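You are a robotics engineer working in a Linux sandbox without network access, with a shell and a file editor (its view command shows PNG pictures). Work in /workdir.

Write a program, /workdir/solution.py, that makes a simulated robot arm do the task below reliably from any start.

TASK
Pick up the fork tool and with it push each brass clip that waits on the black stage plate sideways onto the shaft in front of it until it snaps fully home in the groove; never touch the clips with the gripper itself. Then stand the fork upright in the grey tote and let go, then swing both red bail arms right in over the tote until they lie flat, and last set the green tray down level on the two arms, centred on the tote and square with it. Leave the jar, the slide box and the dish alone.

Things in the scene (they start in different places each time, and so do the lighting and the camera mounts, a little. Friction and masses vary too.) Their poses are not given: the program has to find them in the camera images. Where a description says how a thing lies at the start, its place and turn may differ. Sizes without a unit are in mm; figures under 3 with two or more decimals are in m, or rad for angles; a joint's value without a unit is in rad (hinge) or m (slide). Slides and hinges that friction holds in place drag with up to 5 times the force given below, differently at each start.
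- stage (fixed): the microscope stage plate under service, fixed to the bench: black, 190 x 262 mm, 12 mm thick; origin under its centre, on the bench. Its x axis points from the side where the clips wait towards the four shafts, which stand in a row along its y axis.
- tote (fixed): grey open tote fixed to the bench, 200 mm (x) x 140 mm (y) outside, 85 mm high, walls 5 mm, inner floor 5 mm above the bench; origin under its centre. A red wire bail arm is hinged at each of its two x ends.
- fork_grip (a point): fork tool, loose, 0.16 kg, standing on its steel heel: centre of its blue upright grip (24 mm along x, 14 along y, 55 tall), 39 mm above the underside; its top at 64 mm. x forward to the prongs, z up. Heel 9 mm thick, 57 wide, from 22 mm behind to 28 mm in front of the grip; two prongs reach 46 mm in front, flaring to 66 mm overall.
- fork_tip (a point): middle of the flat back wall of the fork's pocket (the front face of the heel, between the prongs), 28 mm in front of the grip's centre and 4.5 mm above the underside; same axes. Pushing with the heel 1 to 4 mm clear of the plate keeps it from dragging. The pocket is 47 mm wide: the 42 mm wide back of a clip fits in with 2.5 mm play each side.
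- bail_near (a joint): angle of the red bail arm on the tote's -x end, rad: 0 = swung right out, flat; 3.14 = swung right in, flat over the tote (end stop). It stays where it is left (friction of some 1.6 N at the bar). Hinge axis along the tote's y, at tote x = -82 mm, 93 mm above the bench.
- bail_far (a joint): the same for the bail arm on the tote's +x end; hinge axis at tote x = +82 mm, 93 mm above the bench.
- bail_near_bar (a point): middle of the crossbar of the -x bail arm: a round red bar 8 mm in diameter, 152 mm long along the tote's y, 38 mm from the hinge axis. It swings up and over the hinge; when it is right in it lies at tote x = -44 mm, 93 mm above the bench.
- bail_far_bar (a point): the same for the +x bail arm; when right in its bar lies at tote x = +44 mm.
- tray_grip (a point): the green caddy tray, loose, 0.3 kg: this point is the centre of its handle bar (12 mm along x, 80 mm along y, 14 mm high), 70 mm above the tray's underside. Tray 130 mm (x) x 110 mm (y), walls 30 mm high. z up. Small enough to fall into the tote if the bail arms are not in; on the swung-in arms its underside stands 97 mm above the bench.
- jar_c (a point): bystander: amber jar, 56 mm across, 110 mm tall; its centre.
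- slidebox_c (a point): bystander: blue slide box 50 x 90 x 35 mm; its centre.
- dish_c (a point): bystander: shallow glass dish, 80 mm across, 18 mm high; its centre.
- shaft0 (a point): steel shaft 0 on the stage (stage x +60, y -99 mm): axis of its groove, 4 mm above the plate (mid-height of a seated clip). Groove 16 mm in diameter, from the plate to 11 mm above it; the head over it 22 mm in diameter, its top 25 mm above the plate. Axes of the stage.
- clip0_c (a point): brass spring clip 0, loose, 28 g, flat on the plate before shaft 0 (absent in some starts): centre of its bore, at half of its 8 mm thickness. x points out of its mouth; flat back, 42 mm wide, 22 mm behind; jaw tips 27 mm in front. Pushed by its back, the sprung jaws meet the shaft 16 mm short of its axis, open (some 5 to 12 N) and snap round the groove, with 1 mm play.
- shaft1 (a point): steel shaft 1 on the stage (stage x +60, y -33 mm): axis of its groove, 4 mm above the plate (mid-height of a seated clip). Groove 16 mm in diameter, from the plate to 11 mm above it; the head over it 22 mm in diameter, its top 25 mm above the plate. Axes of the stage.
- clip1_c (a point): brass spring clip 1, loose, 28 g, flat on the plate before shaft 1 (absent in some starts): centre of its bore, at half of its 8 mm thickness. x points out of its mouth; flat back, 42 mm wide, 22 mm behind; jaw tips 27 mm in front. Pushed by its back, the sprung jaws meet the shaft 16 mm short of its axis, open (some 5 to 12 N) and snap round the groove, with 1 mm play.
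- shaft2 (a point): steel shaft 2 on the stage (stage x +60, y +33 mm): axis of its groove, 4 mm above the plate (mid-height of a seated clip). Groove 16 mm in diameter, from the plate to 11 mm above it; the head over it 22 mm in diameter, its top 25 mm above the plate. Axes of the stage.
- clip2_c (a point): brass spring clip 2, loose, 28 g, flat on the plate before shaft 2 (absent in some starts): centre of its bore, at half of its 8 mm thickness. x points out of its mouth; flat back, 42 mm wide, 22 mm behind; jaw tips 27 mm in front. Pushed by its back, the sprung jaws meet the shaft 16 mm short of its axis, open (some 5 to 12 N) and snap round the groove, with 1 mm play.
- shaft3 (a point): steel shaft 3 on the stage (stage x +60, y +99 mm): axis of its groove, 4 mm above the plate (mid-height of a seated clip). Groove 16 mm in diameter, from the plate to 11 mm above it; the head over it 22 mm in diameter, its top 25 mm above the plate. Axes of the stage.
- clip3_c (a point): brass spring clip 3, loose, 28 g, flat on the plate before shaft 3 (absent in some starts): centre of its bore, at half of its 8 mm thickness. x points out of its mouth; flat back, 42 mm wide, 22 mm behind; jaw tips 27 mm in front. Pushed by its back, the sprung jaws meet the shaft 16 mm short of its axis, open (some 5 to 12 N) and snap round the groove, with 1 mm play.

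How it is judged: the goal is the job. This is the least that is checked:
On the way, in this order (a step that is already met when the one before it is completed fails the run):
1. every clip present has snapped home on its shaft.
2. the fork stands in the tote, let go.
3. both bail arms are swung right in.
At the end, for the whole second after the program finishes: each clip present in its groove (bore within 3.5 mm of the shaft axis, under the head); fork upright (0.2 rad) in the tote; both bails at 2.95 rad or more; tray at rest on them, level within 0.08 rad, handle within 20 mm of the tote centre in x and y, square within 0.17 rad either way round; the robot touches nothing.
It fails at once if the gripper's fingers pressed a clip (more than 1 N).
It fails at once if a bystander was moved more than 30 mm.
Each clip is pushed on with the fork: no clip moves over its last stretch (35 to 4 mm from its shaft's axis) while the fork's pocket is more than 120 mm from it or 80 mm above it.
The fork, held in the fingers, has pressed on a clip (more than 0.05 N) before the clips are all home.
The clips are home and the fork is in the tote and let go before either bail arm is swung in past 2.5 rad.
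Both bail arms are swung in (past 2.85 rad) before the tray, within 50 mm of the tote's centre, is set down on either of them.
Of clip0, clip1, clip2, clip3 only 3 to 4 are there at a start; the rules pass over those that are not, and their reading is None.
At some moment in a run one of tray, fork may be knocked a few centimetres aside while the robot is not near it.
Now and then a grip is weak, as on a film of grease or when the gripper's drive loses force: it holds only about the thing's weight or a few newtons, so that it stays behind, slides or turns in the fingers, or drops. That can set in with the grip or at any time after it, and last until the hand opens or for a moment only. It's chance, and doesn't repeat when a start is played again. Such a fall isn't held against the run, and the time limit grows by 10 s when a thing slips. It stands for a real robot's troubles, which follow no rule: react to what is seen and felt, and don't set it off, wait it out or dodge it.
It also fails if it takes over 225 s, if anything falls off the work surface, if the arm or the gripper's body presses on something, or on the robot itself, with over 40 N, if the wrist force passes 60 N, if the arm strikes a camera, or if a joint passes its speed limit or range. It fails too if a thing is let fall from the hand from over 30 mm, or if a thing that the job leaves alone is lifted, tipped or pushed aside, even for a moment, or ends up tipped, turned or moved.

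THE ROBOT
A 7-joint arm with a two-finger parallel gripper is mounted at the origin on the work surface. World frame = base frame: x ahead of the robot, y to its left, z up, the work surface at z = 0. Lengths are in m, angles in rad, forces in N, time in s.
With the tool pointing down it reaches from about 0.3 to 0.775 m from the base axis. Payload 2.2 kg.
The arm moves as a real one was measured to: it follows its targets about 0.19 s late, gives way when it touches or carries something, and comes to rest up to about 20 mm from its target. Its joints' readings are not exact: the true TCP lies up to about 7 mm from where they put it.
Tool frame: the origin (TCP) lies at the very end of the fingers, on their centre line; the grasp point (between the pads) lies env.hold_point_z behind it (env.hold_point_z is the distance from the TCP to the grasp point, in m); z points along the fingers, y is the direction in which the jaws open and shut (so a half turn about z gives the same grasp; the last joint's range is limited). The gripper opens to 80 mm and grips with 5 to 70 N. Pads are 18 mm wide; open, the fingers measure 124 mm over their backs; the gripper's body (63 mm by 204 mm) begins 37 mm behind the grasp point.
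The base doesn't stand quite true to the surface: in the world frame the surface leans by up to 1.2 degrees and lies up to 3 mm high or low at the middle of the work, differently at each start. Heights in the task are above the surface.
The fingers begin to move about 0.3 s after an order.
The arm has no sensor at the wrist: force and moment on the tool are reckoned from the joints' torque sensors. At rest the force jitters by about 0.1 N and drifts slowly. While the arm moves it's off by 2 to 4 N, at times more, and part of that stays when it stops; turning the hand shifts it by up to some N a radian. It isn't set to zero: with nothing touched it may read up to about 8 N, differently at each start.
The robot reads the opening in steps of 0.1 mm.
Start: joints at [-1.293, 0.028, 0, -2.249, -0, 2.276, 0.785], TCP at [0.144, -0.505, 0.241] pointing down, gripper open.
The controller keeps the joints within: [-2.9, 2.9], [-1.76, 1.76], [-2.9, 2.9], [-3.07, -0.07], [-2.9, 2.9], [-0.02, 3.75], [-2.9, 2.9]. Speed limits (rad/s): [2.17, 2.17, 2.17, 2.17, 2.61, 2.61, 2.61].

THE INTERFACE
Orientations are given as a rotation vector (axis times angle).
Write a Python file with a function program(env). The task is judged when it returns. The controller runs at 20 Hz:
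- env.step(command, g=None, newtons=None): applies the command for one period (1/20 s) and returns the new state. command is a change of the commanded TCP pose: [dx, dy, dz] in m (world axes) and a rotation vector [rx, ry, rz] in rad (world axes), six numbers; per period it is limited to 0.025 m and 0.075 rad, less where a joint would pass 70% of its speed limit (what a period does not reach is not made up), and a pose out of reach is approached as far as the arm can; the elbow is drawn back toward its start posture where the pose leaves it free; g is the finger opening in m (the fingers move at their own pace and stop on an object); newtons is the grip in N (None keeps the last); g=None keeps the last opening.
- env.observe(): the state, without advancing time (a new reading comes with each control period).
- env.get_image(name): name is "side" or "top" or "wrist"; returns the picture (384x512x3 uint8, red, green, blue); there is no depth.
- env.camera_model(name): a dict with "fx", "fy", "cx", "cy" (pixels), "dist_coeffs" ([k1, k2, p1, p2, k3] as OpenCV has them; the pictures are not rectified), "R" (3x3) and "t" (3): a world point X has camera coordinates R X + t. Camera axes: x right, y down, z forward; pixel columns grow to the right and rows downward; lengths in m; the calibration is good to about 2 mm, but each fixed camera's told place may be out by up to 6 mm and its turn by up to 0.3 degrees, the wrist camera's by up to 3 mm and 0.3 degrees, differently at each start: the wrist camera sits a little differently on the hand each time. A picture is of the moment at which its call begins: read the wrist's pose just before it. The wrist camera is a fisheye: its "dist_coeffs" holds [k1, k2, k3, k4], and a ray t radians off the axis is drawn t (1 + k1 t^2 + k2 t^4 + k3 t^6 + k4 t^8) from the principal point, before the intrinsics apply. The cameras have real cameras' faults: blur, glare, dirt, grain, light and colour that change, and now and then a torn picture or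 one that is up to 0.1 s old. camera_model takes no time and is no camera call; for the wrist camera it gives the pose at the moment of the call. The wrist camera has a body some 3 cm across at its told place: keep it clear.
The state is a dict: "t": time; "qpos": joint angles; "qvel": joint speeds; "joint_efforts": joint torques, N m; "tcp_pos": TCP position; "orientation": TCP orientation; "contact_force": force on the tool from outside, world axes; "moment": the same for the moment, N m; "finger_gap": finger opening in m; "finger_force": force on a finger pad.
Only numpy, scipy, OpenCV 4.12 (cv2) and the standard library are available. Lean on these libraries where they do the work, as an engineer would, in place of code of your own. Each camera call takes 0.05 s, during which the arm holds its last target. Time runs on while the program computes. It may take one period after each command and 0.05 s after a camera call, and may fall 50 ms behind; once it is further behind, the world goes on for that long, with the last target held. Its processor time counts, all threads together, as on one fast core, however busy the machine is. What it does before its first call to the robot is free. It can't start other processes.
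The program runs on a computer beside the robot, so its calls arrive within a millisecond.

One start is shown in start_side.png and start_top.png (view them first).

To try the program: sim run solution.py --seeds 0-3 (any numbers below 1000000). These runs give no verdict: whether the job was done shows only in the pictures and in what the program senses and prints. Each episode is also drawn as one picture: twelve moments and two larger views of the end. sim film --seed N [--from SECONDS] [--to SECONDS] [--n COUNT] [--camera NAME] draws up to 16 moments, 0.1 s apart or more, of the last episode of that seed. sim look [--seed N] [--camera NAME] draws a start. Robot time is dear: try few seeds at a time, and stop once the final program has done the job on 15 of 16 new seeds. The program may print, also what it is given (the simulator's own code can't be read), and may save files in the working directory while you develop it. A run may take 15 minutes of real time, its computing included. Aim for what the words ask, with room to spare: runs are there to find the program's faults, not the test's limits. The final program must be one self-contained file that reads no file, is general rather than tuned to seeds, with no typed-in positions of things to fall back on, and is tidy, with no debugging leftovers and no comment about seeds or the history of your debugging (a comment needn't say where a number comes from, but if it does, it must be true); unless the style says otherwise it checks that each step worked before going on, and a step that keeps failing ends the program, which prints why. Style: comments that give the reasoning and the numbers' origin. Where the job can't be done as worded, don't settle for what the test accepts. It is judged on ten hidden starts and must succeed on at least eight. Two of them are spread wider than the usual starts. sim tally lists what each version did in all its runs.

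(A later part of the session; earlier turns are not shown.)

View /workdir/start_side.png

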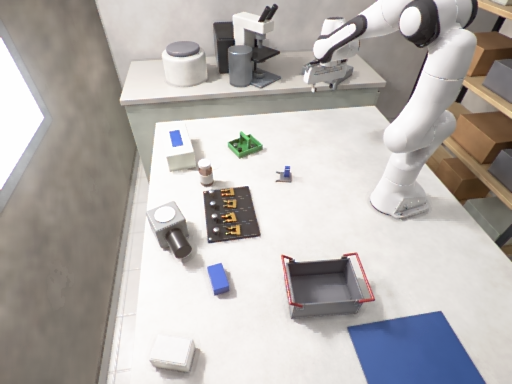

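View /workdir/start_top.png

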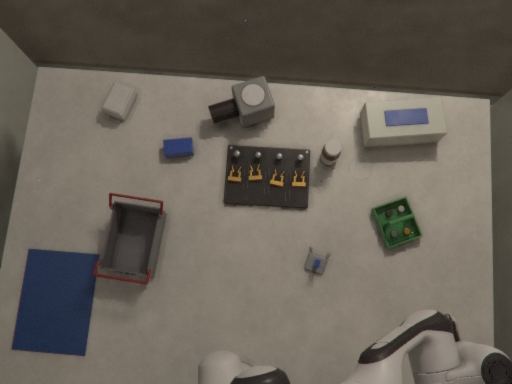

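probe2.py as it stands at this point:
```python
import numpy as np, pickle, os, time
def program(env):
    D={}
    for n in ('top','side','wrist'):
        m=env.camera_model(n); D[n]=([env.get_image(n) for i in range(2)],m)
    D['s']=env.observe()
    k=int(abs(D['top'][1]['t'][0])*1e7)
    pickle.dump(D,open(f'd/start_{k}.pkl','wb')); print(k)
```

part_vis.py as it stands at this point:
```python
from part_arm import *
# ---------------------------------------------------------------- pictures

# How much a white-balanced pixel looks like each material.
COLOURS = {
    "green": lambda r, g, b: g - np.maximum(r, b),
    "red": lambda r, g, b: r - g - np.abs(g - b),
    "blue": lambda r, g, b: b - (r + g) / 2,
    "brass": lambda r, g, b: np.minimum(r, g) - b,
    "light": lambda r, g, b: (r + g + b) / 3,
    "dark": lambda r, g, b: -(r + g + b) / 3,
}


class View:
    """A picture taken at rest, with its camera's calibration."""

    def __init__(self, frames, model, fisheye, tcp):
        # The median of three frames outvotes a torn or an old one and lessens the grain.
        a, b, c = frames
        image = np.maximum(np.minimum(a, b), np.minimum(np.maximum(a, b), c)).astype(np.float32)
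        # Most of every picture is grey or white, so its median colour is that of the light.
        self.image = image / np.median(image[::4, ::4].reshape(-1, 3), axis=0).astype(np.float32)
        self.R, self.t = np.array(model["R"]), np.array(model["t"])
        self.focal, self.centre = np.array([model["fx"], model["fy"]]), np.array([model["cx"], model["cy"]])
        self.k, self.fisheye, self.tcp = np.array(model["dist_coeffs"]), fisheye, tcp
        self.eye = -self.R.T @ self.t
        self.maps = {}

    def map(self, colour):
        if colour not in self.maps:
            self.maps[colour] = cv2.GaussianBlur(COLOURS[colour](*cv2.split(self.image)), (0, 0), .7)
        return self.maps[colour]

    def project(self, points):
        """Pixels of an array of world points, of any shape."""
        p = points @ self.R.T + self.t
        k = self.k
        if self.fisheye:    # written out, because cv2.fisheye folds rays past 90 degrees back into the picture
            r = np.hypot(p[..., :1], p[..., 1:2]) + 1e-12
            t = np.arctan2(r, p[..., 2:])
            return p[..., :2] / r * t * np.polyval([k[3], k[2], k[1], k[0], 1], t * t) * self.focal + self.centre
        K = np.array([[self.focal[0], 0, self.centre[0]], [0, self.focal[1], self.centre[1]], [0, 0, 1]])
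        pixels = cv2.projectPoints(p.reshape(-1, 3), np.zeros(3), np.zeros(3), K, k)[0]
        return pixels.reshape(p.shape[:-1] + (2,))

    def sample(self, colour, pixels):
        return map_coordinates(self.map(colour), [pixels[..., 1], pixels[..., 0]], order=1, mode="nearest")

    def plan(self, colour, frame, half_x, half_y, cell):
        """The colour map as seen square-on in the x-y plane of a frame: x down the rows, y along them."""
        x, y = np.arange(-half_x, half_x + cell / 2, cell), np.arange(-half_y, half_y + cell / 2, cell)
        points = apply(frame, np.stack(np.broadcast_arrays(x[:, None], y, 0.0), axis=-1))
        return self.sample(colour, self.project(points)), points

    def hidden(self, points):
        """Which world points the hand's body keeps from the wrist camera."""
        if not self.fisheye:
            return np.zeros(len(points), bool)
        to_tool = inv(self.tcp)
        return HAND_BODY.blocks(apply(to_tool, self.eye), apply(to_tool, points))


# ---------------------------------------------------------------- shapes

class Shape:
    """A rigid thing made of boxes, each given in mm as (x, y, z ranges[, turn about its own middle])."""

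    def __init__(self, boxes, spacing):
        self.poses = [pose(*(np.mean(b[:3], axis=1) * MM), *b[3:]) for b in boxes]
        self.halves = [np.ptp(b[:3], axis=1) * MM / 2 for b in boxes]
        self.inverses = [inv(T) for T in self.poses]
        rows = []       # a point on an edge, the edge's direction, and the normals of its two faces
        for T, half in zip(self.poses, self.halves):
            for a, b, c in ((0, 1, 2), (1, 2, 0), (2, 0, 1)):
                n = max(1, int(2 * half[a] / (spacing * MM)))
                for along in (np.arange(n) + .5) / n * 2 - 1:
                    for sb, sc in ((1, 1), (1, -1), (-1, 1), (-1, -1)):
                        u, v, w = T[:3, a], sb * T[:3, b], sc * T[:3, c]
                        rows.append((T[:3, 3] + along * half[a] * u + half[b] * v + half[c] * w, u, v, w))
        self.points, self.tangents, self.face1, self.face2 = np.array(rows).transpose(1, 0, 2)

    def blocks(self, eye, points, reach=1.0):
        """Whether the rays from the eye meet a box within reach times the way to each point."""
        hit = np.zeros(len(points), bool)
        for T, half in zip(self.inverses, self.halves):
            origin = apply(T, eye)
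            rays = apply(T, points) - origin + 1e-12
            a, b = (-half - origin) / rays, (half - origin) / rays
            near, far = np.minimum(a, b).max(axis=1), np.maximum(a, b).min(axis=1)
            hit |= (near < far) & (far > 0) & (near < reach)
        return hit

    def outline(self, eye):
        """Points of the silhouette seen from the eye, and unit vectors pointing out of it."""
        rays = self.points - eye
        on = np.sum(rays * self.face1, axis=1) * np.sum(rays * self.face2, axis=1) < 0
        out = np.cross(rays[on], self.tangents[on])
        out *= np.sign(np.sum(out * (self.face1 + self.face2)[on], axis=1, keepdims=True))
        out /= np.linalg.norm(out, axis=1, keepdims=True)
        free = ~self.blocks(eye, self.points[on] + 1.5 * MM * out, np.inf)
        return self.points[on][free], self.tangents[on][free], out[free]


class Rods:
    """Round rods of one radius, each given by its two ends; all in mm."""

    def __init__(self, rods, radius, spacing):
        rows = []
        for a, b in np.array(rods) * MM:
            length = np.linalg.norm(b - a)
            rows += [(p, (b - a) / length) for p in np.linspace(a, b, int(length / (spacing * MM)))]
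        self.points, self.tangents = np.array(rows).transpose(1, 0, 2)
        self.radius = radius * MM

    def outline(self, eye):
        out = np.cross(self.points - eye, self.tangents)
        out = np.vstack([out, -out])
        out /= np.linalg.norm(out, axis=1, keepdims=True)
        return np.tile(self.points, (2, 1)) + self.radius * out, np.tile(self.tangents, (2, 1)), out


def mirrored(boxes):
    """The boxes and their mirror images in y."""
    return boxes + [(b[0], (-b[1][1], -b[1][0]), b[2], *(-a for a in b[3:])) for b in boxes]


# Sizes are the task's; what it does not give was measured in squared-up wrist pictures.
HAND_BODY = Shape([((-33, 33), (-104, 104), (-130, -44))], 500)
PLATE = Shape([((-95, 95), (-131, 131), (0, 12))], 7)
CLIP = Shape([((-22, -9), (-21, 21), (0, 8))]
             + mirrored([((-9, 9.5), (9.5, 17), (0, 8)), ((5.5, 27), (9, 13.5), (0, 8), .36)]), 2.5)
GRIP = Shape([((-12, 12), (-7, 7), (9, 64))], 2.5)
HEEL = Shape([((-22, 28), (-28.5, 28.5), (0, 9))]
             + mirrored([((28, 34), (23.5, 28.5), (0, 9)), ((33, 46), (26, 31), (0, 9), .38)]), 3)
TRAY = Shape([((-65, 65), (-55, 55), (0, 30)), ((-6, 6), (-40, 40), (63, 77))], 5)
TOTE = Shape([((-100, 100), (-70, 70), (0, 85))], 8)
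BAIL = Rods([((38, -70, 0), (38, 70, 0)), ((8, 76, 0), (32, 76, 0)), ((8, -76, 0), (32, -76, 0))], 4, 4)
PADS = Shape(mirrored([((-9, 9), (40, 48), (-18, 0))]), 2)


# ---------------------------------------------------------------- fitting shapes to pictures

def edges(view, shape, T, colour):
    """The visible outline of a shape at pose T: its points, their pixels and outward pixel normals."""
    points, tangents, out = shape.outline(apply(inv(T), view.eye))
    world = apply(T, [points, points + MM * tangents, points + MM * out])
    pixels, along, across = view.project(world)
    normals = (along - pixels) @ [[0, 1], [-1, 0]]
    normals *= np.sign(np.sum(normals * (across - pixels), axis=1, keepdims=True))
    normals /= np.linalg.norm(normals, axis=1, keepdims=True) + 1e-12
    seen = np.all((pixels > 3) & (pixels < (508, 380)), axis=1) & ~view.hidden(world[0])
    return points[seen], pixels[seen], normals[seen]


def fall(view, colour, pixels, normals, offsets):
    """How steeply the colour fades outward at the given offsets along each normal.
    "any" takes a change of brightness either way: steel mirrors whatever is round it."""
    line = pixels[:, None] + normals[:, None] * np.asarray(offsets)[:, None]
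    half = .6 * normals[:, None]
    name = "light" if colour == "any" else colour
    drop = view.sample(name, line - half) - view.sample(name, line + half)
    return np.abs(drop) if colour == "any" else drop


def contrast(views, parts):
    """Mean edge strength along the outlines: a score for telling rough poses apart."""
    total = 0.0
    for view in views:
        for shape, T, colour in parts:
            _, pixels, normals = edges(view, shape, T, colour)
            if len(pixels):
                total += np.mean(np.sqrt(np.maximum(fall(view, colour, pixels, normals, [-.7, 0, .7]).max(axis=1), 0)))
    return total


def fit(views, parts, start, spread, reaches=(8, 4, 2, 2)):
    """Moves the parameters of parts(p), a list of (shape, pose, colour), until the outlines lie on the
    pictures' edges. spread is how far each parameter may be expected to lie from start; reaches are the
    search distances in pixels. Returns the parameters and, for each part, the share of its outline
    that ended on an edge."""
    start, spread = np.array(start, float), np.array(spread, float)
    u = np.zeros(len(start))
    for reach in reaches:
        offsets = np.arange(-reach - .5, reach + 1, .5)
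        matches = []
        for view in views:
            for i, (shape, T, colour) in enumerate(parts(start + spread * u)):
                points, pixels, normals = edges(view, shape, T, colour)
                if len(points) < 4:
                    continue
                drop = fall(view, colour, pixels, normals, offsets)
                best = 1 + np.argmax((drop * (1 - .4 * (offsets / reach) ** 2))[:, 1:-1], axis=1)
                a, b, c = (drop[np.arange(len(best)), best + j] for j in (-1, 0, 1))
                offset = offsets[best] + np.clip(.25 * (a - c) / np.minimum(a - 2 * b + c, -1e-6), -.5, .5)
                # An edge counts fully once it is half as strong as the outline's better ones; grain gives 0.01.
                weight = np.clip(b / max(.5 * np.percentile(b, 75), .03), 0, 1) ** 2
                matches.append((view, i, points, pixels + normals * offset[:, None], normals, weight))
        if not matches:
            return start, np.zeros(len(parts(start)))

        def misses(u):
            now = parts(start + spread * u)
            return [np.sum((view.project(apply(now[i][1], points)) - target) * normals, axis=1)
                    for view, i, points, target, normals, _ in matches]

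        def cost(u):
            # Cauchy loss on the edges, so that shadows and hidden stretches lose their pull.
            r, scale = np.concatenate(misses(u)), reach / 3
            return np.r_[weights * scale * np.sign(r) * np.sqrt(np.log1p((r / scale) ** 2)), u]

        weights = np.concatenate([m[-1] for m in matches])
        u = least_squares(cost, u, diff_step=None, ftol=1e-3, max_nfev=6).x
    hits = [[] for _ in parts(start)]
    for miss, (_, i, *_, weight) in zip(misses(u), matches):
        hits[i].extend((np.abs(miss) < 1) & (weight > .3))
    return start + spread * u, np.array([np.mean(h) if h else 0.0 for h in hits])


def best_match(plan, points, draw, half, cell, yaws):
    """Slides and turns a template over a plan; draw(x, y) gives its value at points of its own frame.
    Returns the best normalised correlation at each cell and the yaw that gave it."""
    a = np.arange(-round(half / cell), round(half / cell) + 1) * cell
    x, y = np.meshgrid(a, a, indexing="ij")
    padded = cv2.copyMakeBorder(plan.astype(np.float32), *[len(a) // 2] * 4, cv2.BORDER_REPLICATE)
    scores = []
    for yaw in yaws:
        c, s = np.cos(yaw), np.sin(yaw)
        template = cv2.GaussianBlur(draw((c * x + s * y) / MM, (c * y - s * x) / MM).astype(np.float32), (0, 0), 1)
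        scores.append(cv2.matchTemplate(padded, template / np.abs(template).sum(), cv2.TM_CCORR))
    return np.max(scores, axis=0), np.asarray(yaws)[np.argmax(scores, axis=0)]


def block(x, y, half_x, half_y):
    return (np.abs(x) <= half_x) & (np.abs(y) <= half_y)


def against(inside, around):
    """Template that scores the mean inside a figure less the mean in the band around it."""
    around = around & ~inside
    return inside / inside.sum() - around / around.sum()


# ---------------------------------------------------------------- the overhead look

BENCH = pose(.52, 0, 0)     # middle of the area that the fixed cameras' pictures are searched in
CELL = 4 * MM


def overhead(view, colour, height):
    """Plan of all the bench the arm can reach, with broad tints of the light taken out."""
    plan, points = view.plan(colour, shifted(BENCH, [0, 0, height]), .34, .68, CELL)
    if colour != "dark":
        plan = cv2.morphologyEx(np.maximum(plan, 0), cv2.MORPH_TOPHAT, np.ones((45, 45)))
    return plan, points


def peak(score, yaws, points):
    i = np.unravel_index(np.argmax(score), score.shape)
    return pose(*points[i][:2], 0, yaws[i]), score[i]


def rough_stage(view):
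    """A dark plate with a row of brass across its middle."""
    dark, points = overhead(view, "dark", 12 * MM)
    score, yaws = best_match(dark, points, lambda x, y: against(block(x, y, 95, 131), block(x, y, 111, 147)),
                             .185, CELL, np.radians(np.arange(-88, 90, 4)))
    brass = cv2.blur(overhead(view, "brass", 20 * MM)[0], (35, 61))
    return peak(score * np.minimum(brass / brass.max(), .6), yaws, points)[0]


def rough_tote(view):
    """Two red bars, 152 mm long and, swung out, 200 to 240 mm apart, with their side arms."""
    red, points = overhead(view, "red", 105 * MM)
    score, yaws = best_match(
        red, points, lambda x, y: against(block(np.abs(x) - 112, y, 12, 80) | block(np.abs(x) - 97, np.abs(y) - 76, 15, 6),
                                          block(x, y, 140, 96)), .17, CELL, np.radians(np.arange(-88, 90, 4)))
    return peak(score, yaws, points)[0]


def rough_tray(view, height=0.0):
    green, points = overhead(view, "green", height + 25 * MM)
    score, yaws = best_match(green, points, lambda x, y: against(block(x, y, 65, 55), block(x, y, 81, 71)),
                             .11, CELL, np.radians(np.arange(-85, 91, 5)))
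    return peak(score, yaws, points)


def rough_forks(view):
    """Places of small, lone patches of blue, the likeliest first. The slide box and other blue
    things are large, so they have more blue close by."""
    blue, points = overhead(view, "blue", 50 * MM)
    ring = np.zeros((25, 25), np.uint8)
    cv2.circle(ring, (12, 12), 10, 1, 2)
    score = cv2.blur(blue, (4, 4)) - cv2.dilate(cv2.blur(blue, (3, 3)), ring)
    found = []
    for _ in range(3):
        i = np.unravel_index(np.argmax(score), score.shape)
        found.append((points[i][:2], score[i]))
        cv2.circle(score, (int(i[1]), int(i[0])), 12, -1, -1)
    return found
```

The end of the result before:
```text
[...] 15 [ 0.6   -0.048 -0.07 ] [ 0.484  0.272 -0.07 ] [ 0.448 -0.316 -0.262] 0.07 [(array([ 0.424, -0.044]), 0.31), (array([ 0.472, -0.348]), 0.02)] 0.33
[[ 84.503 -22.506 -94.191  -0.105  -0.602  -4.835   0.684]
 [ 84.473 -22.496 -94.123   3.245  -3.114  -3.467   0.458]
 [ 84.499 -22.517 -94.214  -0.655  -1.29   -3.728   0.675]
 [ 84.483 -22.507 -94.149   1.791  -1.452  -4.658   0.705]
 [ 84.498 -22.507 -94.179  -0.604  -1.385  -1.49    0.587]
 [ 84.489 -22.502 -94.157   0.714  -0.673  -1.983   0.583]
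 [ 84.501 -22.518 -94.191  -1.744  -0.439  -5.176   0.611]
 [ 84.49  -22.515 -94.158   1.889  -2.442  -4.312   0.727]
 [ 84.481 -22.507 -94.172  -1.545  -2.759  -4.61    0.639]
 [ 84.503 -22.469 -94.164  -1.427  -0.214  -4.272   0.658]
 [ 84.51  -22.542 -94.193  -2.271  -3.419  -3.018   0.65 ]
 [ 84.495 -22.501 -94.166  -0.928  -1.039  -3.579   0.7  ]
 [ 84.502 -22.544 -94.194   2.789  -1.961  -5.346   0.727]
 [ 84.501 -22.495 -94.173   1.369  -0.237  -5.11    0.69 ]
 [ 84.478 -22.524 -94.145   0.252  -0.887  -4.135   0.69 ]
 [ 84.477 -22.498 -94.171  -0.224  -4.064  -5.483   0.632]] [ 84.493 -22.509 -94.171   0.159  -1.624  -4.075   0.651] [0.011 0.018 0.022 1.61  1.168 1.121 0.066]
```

```bash
cd /workdir; cat > dbg.py <<'E'
import numpy as np,cv2
def overlay(view,parts,edges,box=None,z=4,raw=None):
    im=np.clip(view.image/np.percentile(view.image,97)*255,0,255).astype(np.uint8)[...,::-1]
    P=np.vstack([edges(view,s,T,c)[1] for s,T,c in parts])
    if box is None:
        c=(P.min(0)+P.max(0))/2;h=(P.max(0)-P.min(0)).max()/2+12;box=(c[0]-h,c[1]-h,2*h,2*h);z=z/(2*h) if z>50 else z
    x,y,w,h=box;M=np.array([[z,0,-x*z],[0,z,-y*z]],float)
    im=cv2.warpAffine(im,M,(int(round(w*z)),int(round(h*z))),flags=cv2.INTER_CUBIC)
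    for p in P: cv2.circle(im,tuple(np.round((p-[x,y])*z).astype(int).tolist()),1,(255,0,255),-1)
    return im
def grid(ims,n):
    ims=list(ims)+[np.zeros_like(ims[0])]*(-len(ims)%n)
    return np.vstack([np.hstack(ims[i:i+n]) for i in range(0,len(ims),n)])
E
cat > t6.py <<'E'
from part_vis import *
from dbg import *
import pickle,time
np.set_printoptions(precision=2,suppress=True,linewidth=170)
ids=open('d/ids.txt').read().split()
W=[]
for n,k in enumerate(ids):
    D=pickle.load(open(f'd/start_{k}.pkl','rb'))
    f,m=D['wrist'];s=D['s'];T=np.eye(4);T[:3,:3]=Rotation.from_rotvec(s['orientation']).as_matrix();T[:3,3]=s['tcp_pos']
    W.append(View([f[0],f[1],f[1]],m,True,T))
for b in [((-9,9),(40.5,52),(-18,0)),((-8.75,8.75),(41,52.5),(-18,-1)),((-8.75,8.75),(40.5,53),(-19,-1))]:
  PADS=Shape(mirrored([b]),1.5);P=[];ims=[]
  for w in W:
    parts=lambda p:[(PADS,w.tcp@pose(*p),'dark')]
    p,q=fit([w],parts,[0,0,0],[.003]*3,(4,3,2,2));P.append(np.r_[p*1e3,q]);ims.append(overlay(w,parts(p),edges,(200,225,160,45),6))
  print(b,np.mean(P,0),np.std(P,0))
print(np.array(P))
cv2.imwrite('m.png',grid(ims[:10],2))
E
python3 t6.py
```

View /workdir/m.png

```text
((-9, 9), (40.5, 52), (-18, 0)) [-2.01 -0.88 -2.23  0.75] [2.26 0.99 1.17 0.19]
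((-8.75, 8.75), (41, 52.5), (-18, -1)) [-3.41 -0.32 -0.86  0.84] [1.68 1.23 1.59 0.14]
((-8.75, 8.75), (40.5, 53), (-19, -1)) [-2.45 -0.7  -1.91  0.72] [2.2  0.83 2.23 0.07]
[[-0.28 -0.08 -5.69  0.71]
 [-2.57 -0.48 -2.66  0.65]
 [-2.98 -2.46 -3.1   0.69]
 [-4.61  0.35  0.44  0.79]
 [ 1.73 -1.28 -2.74  0.62]
 [ 0.4  -0.34 -0.34  0.63]
 [ 1.59 -0.76 -7.13  0.65]
 [-4.64 -0.66  0.8   0.79]
 [-5.26 -0.79  0.45  0.76]
 [-2.83 -0.08 -1.58  0.8 ]
 [-3.41 -0.33 -0.74  0.64]
 [-0.85 -1.06 -4.56  0.67]
 [-3.71 -0.08 -0.26  0.77]
 [-2.89 -0.06 -2.14  0.78]
 [-4.76 -0.38 -0.86  0.83]
 [-4.09 -2.77 -0.49  0.79]]
```

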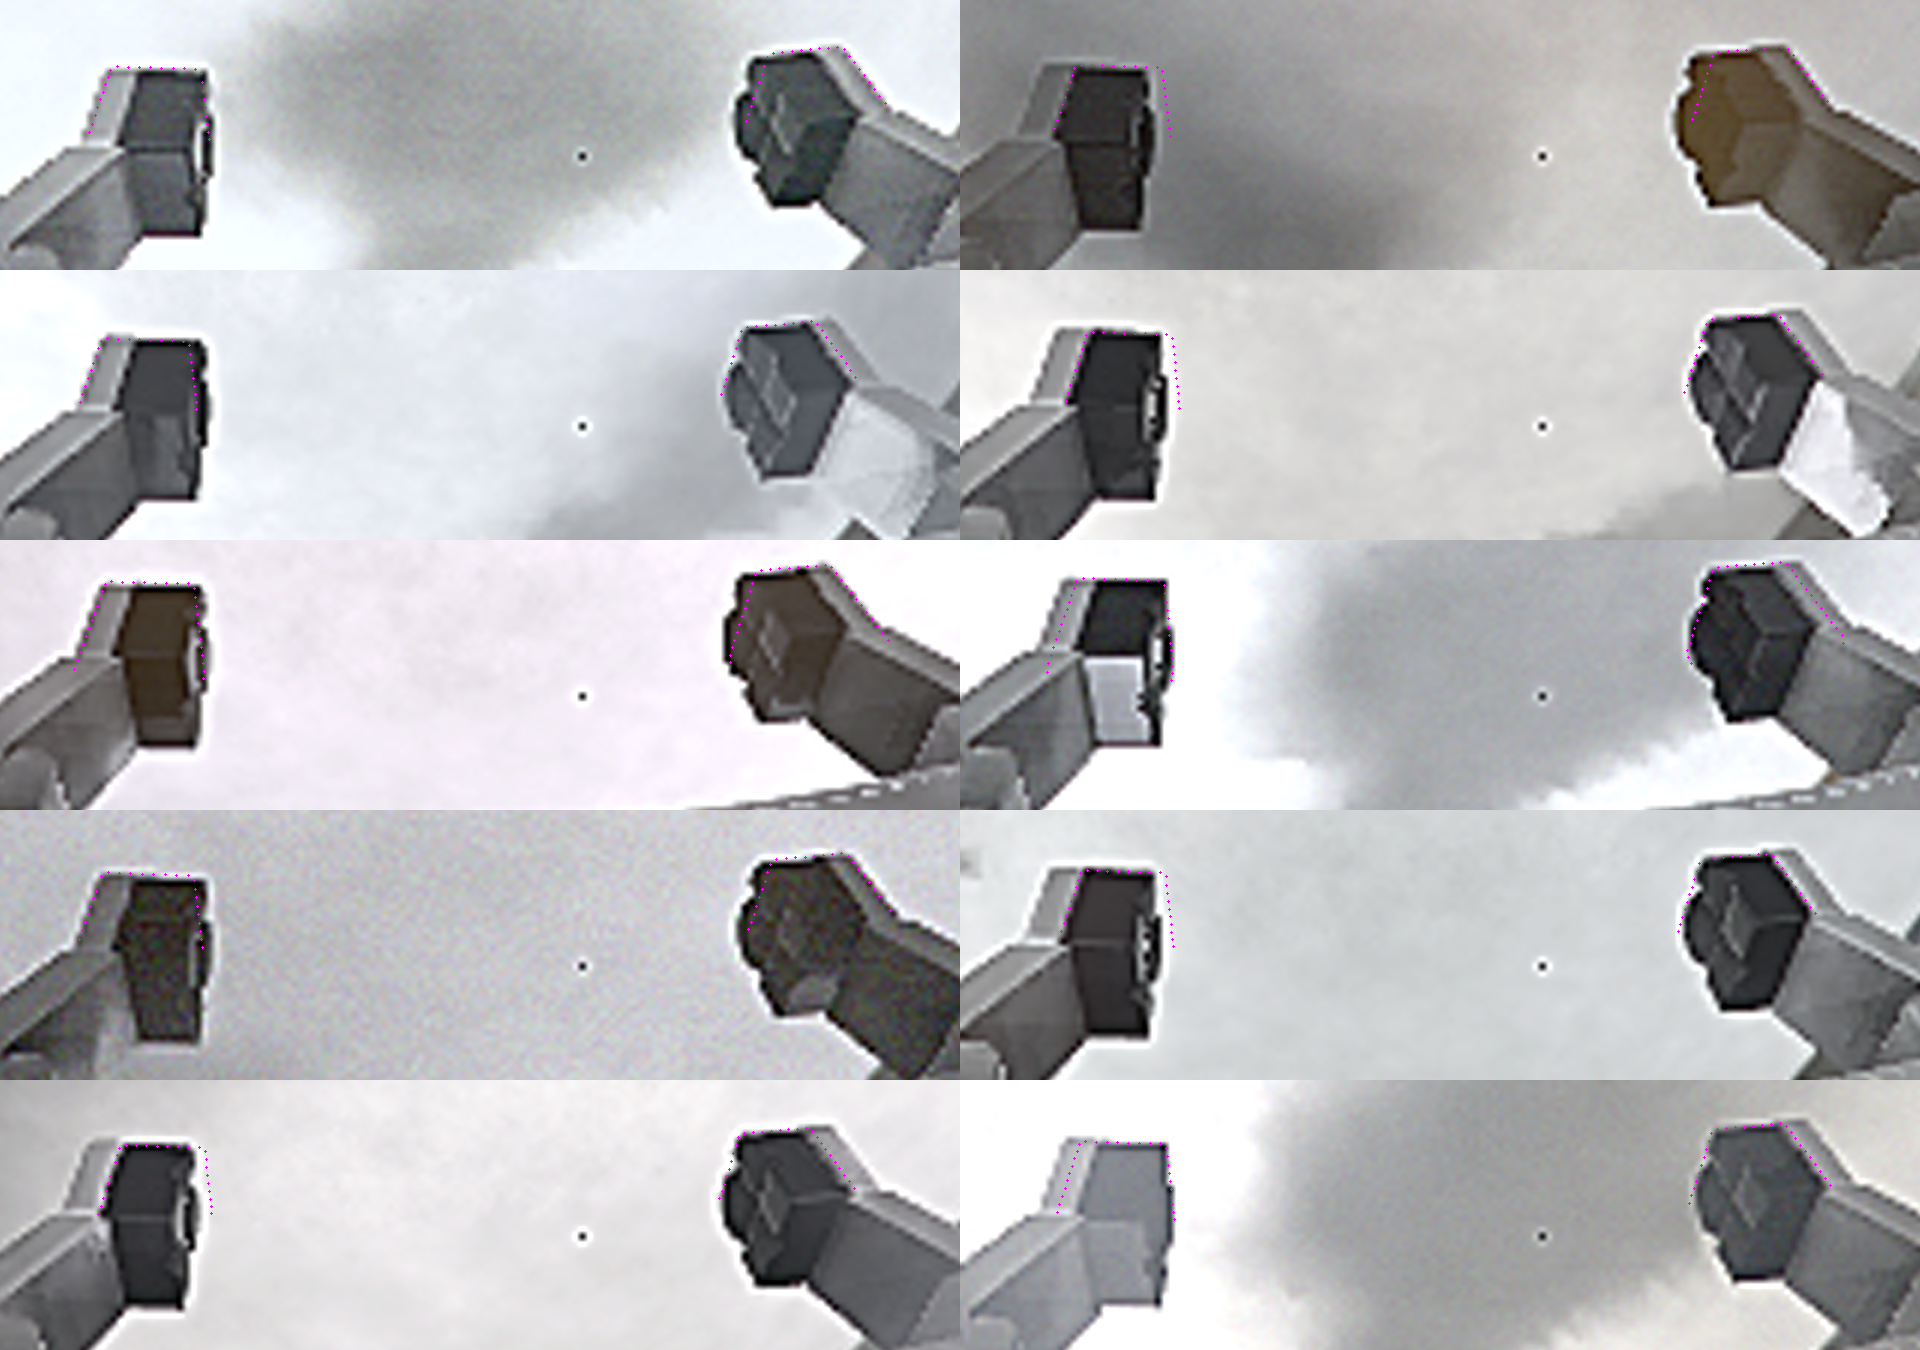

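```bash
cd /workdir; python3 - <<'E'
s=open('part_vis.py').read()
s=s.replace("HAND_BODY = Shape([((-33, 33), (-104, 104), (-130, -44))], 500)","HAND_BODY = Shape([((-22, 22), (-104, 104), (-130, -52))], 500)")
s=s.replace('''    def __init__(self, boxes, spacing):
''','''    def __init__(self, boxes, spacing, keep=lambda point: True):
''').replace('''        self.points, self.tangents, self.face1, self.face2 = np.array(rows).transpose(1, 0, 2)''','''        rows = [row for row in rows if keep(row[0] / MM)]
        self.points, self.tangents, self.face1, self.face2 = np.array(rows).transpose(1, 0, 2)''')
open('part_vis.py','w').write(s)
s=open('t6.py').read()
s=s.replace("for b in [((-9,9),(40.5,52),(-18,0)),((-8.75,8.75),(41,52.5),(-18,-1)),((-8.75,8.75),(40.5,53),(-19,-1))]:","for b in [[((-hx,hx),(y,52),(z0,z1)),((-5,5),(y-1.5,y),(-14,-4))] for y,hx,z0,z1 in [(41.5,9,-18,0),(42.5,9,-18,0),(42,8.75,-19,-1),(42,9,-18.5,-.5),(42,9,-19,0)]]:").replace("Shape(mirrored([b]),1.5)","Shape(mirrored(b),1.2,lambda p:abs(p[1])<48)")
open('t6.py','w').write(s)
E
python3 t6.py
```

View /workdir/m.png

```text
[((-9, 9), (41.5, 52), (-18, 0)), ((-5, 5), (40.0, 41.5), (-14, -4))] [-2.44 -0.92 -0.06  0.82] [1.16 1.26 1.23 0.02]
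[((-9, 9), (42.5, 52), (-18, 0)), ((-5, 5), (41.0, 42.5), (-14, -4))] [-4.82 -0.4   1.92  0.84] [1.19 1.29 1.26 0.01]
[((-8.75, 8.75), (42, 52), (-19, -1)), ((-5, 5), (40.5, 42), (-14, -4))] [-3.82 -0.65  1.75  0.85] [1.18 1.27 1.24 0.01]
[((-9, 9), (42, 52), (-18.5, -0.5)), ((-5, 5), (40.5, 42), (-14, -4))] [-3.6  -0.66  1.36  0.84] [1.18 1.27 1.25 0.01]
[((-9, 9), (42, 52), (-19, 0)), ((-5, 5), (40.5, 42), (-14, -4))] [-3.3  -0.68  1.41  0.81] [1.16 1.27 1.22 0.02]
[[-4.42  0.57  0.75  0.81]
 [-3.98 -2.64  1.41  0.82]
 [-4.85 -0.33  1.85  0.82]
 [-2.8  -0.31  0.75  0.82]
 [-2.52 -0.46  4.22  0.82]
 [-1.32  0.27  3.52  0.81]
 [-2.49  0.36 -0.18  0.76]
 [-2.89 -1.35  1.13  0.81]
 [-3.6  -1.87  0.74  0.79]
 [-2.91  0.65  1.14  0.79]
 [-4.62 -2.56  2.92  0.84]
 [-5.46  0.19  2.3   0.82]
 [-1.65 -0.88  0.01  0.82]
 [-2.71  0.78  0.43  0.79]
 [-4.29  0.14  1.33  0.81]
 [-2.25 -3.4   0.19  0.8 ]]
```

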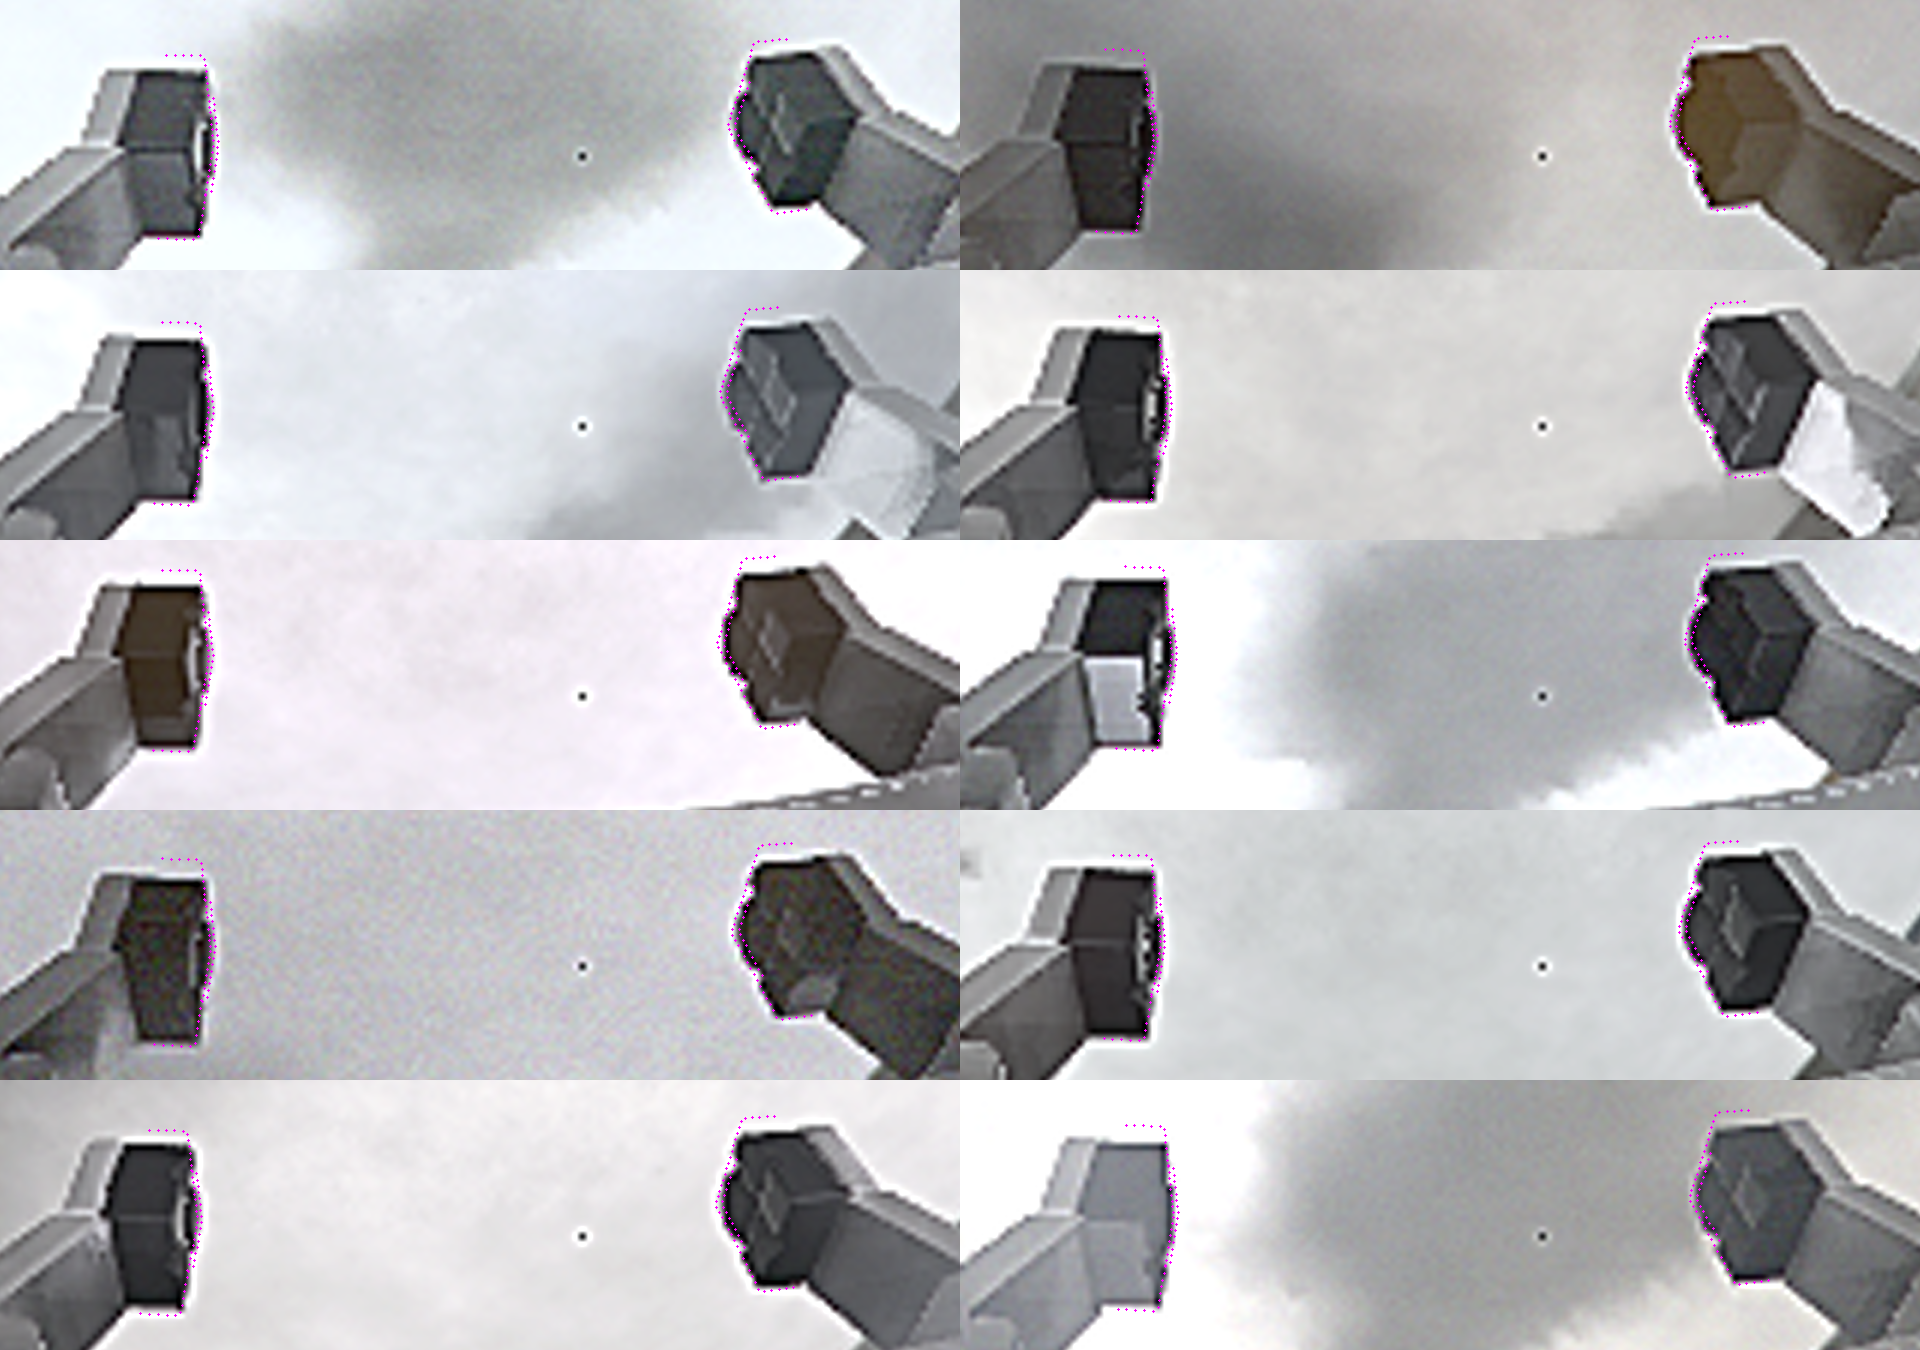

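```bash
cd /workdir; sed -i 's/\[(41.5,9,-18,0).*\]\]:/[(41.5,8.3,-17.5,-1),(41.3,8,-17.5,-1),(41.5,8,-17,-1.5),(41.3,8.3,-17,-1.5),(41.5,8,-16.5,-1)]]:/' t6.py; python3 t6.py | head -5
cat > t7.py <<'E'
from part_vis import *
from dbg import *
import pickle,time
np.set_printoptions(precision=4,suppress=True,linewidth=170)
log,shots=pickle.load(open('d/p1.pkl','rb'))
def V(n):
    L=shots[n];s=L[1][2];T=np.eye(4);T[:3,:3]=Rotation.from_rotvec(s['orientation']).as_matrix();T[:3,3]=s['tcp_pos']
    return View([l[0] for l in L],L[1][1],True,T)
ims=[]
for n in ('fork','stage','stage2'):
    v=V(n);parts=lambda p:[(PLATE,pose(*p),'dark')];t=time.process_time()
    p,q=fit([v],parts,[.632,-.12,0,-.07,0,0],[.02,.02,.01,.1,.02,.02],(12,6,3,2,2));print(n,p,q,time.process_time()-t);S=pose(*p)
    ims.append(overlay(v,parts(p),edges,z=600))
for n in ('stage','stage2'):
  v=V(n)
  for c in ([-.0,.099,0],[0,.028,-.15],[-.005,-.028,-.25]):
    parts=lambda p:[(CLIP,S@pose(p[0],p[1],.012,p[2]),'brass')]
    p,q=fit([v],parts,c,[.01,.01,.2],(6,3,2,2));print(n,p,q)
    if n=='stage2':ims.append(overlay(v,parts(p),edges,z=600))
for n in ('fork','fork2'):
    v=V(n);parts=lambda p:[(GRIP,pose(*p),'blue'),(HEEL,pose(*p),'any')]
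    p,q=fit([v],parts,[.46,-.06,0,-.15],[.01,.01,.003,.2],(6,3,2,2));print(n,p,q);ims.append(overlay(v,parts(p),edges,z=600))
for n in ('tray','tray2'):
    v=V(n);parts=lambda p:[(TRAY,pose(*p),'green')]
    p,q=fit([v],parts,[.404,-.4,0,-.349],[.01,.01,.005,.2]);print(n,p,q);ims.append(overlay(v,parts(p),edges,z=600))
for n in (['tote2'],['tote3'],['tote'],['tote','tote2','tote3']):
    v=[V(k) for k in n]
    def parts(p):
        T=pose(*p[:4]);return [(BAIL,T@pose(-.082,0,.093,np.pi,-p[4]),'red'),(BAIL,T@pose(.082,0,.093,0,-p[5]),'red'),(TOTE,T,'dark')]
    p,q=fit(v,parts,[.496,.204,0,.07,.4,.4],[.01,.01,.005,.1,.5,.5],(12,8,4,2,2));print(n,p,q)
    if len(n)==1 and n!=['tote3']:ims.append(overlay(v[0],parts(p),edges,z=600))
cv2.imwrite('m.png',grid(ims,4))
E
python3 t7.py
```

View /workdir/m.png

```text
[((-8.3, 8.3), (41.5, 52), (-17.5, -1)), ((-5, 5), (40.0, 41.5), (-14, -4))] [-3.45 -0.94  0.06  0.94] [1.17 1.25 1.23 0.01]
[((-8, 8), (41.3, 52), (-17.5, -1)), ((-5, 5), (39.8, 41.3), (-14, -4))] [-3.06 -1.04 -0.33  0.94] [1.18 1.24 1.22 0.01]
[((-8, 8), (41.5, 52), (-17, -1.5)), ((-5, 5), (40.0, 41.5), (-14, -4))] [-3.42 -0.98  0.37  0.9 ] [1.19 1.25 1.24 0.03]
[((-8.3, 8.3), (41.3, 52), (-17, -1.5)), ((-5, 5), (39.8, 41.3), (-14, -4))] [-3.01 -1.08 -0.29  0.93] [1.18 1.25 1.23 0.02]
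[((-8, 8), (41.5, 52), (-16.5, -1)), ((-5, 5), (40.0, 41.5), (-14, -4))] [-3.48 -0.97 -0.02  0.89] [1.19 1.25 1.24 0.02]
fork [ 0.6273 -0.117  -0.0006 -0.0741  0.0067  0.0029] [1.] 0.023427662999999876
stage [ 0.6254 -0.1196 -0.0005 -0.0725 -0.0036 -0.0003] [0.9531] 0.033228727999999874
stage2 [ 0.6253 -0.1189 -0.0009 -0.0701 -0.0092  0.005 ] [0.875] 0.02074430500000002
stage [ 0.0058  0.1012 -0.0439] [0.8198]
stage [ 0.0049  0.027  -0.1437] [0.8696]
stage [-0.0023 -0.03   -0.232 ] [0.9369]
stage2 [ 0.0055  0.1027 -0.008 ] [0.4955]
stage2 [ 0.0047  0.0274 -0.1489] [0.6696]
stage2 [-0.0028 -0.0312 -0.2164] [0.6389]
fork [ 0.4489 -0.0672  0.0001 -0.1473] [0.2639 0.6161]
fork2 [ 0.4482 -0.0648 -0.0028 -0.114 ] [0.8194 0.3981]
tray [ 0.396  -0.4039 -0.0003 -0.3779] [0.9688]
tray2 [ 0.3966 -0.4036 -0.0006 -0.3771] [0.9485]
['tote2'] [0.4873 0.199  0.007  0.0433 0.4957 0.3494] [0.5532 0.6842 0.869 ]
['tote3'] [0.4873 0.1956 0.0056 0.042  0.4    0.3511] [0.     0.8404 0.3857]
['tote'] [0.4886 0.1965 0.0064 0.0416 0.5383 0.3721] [0.5638 1.     0.5595]
['tote', 'tote2', 'tote3'] [0.4879 0.1979 0.0074 0.0402 0.5173 0.3461] [0.6862 0.8204 0.443 ]
```

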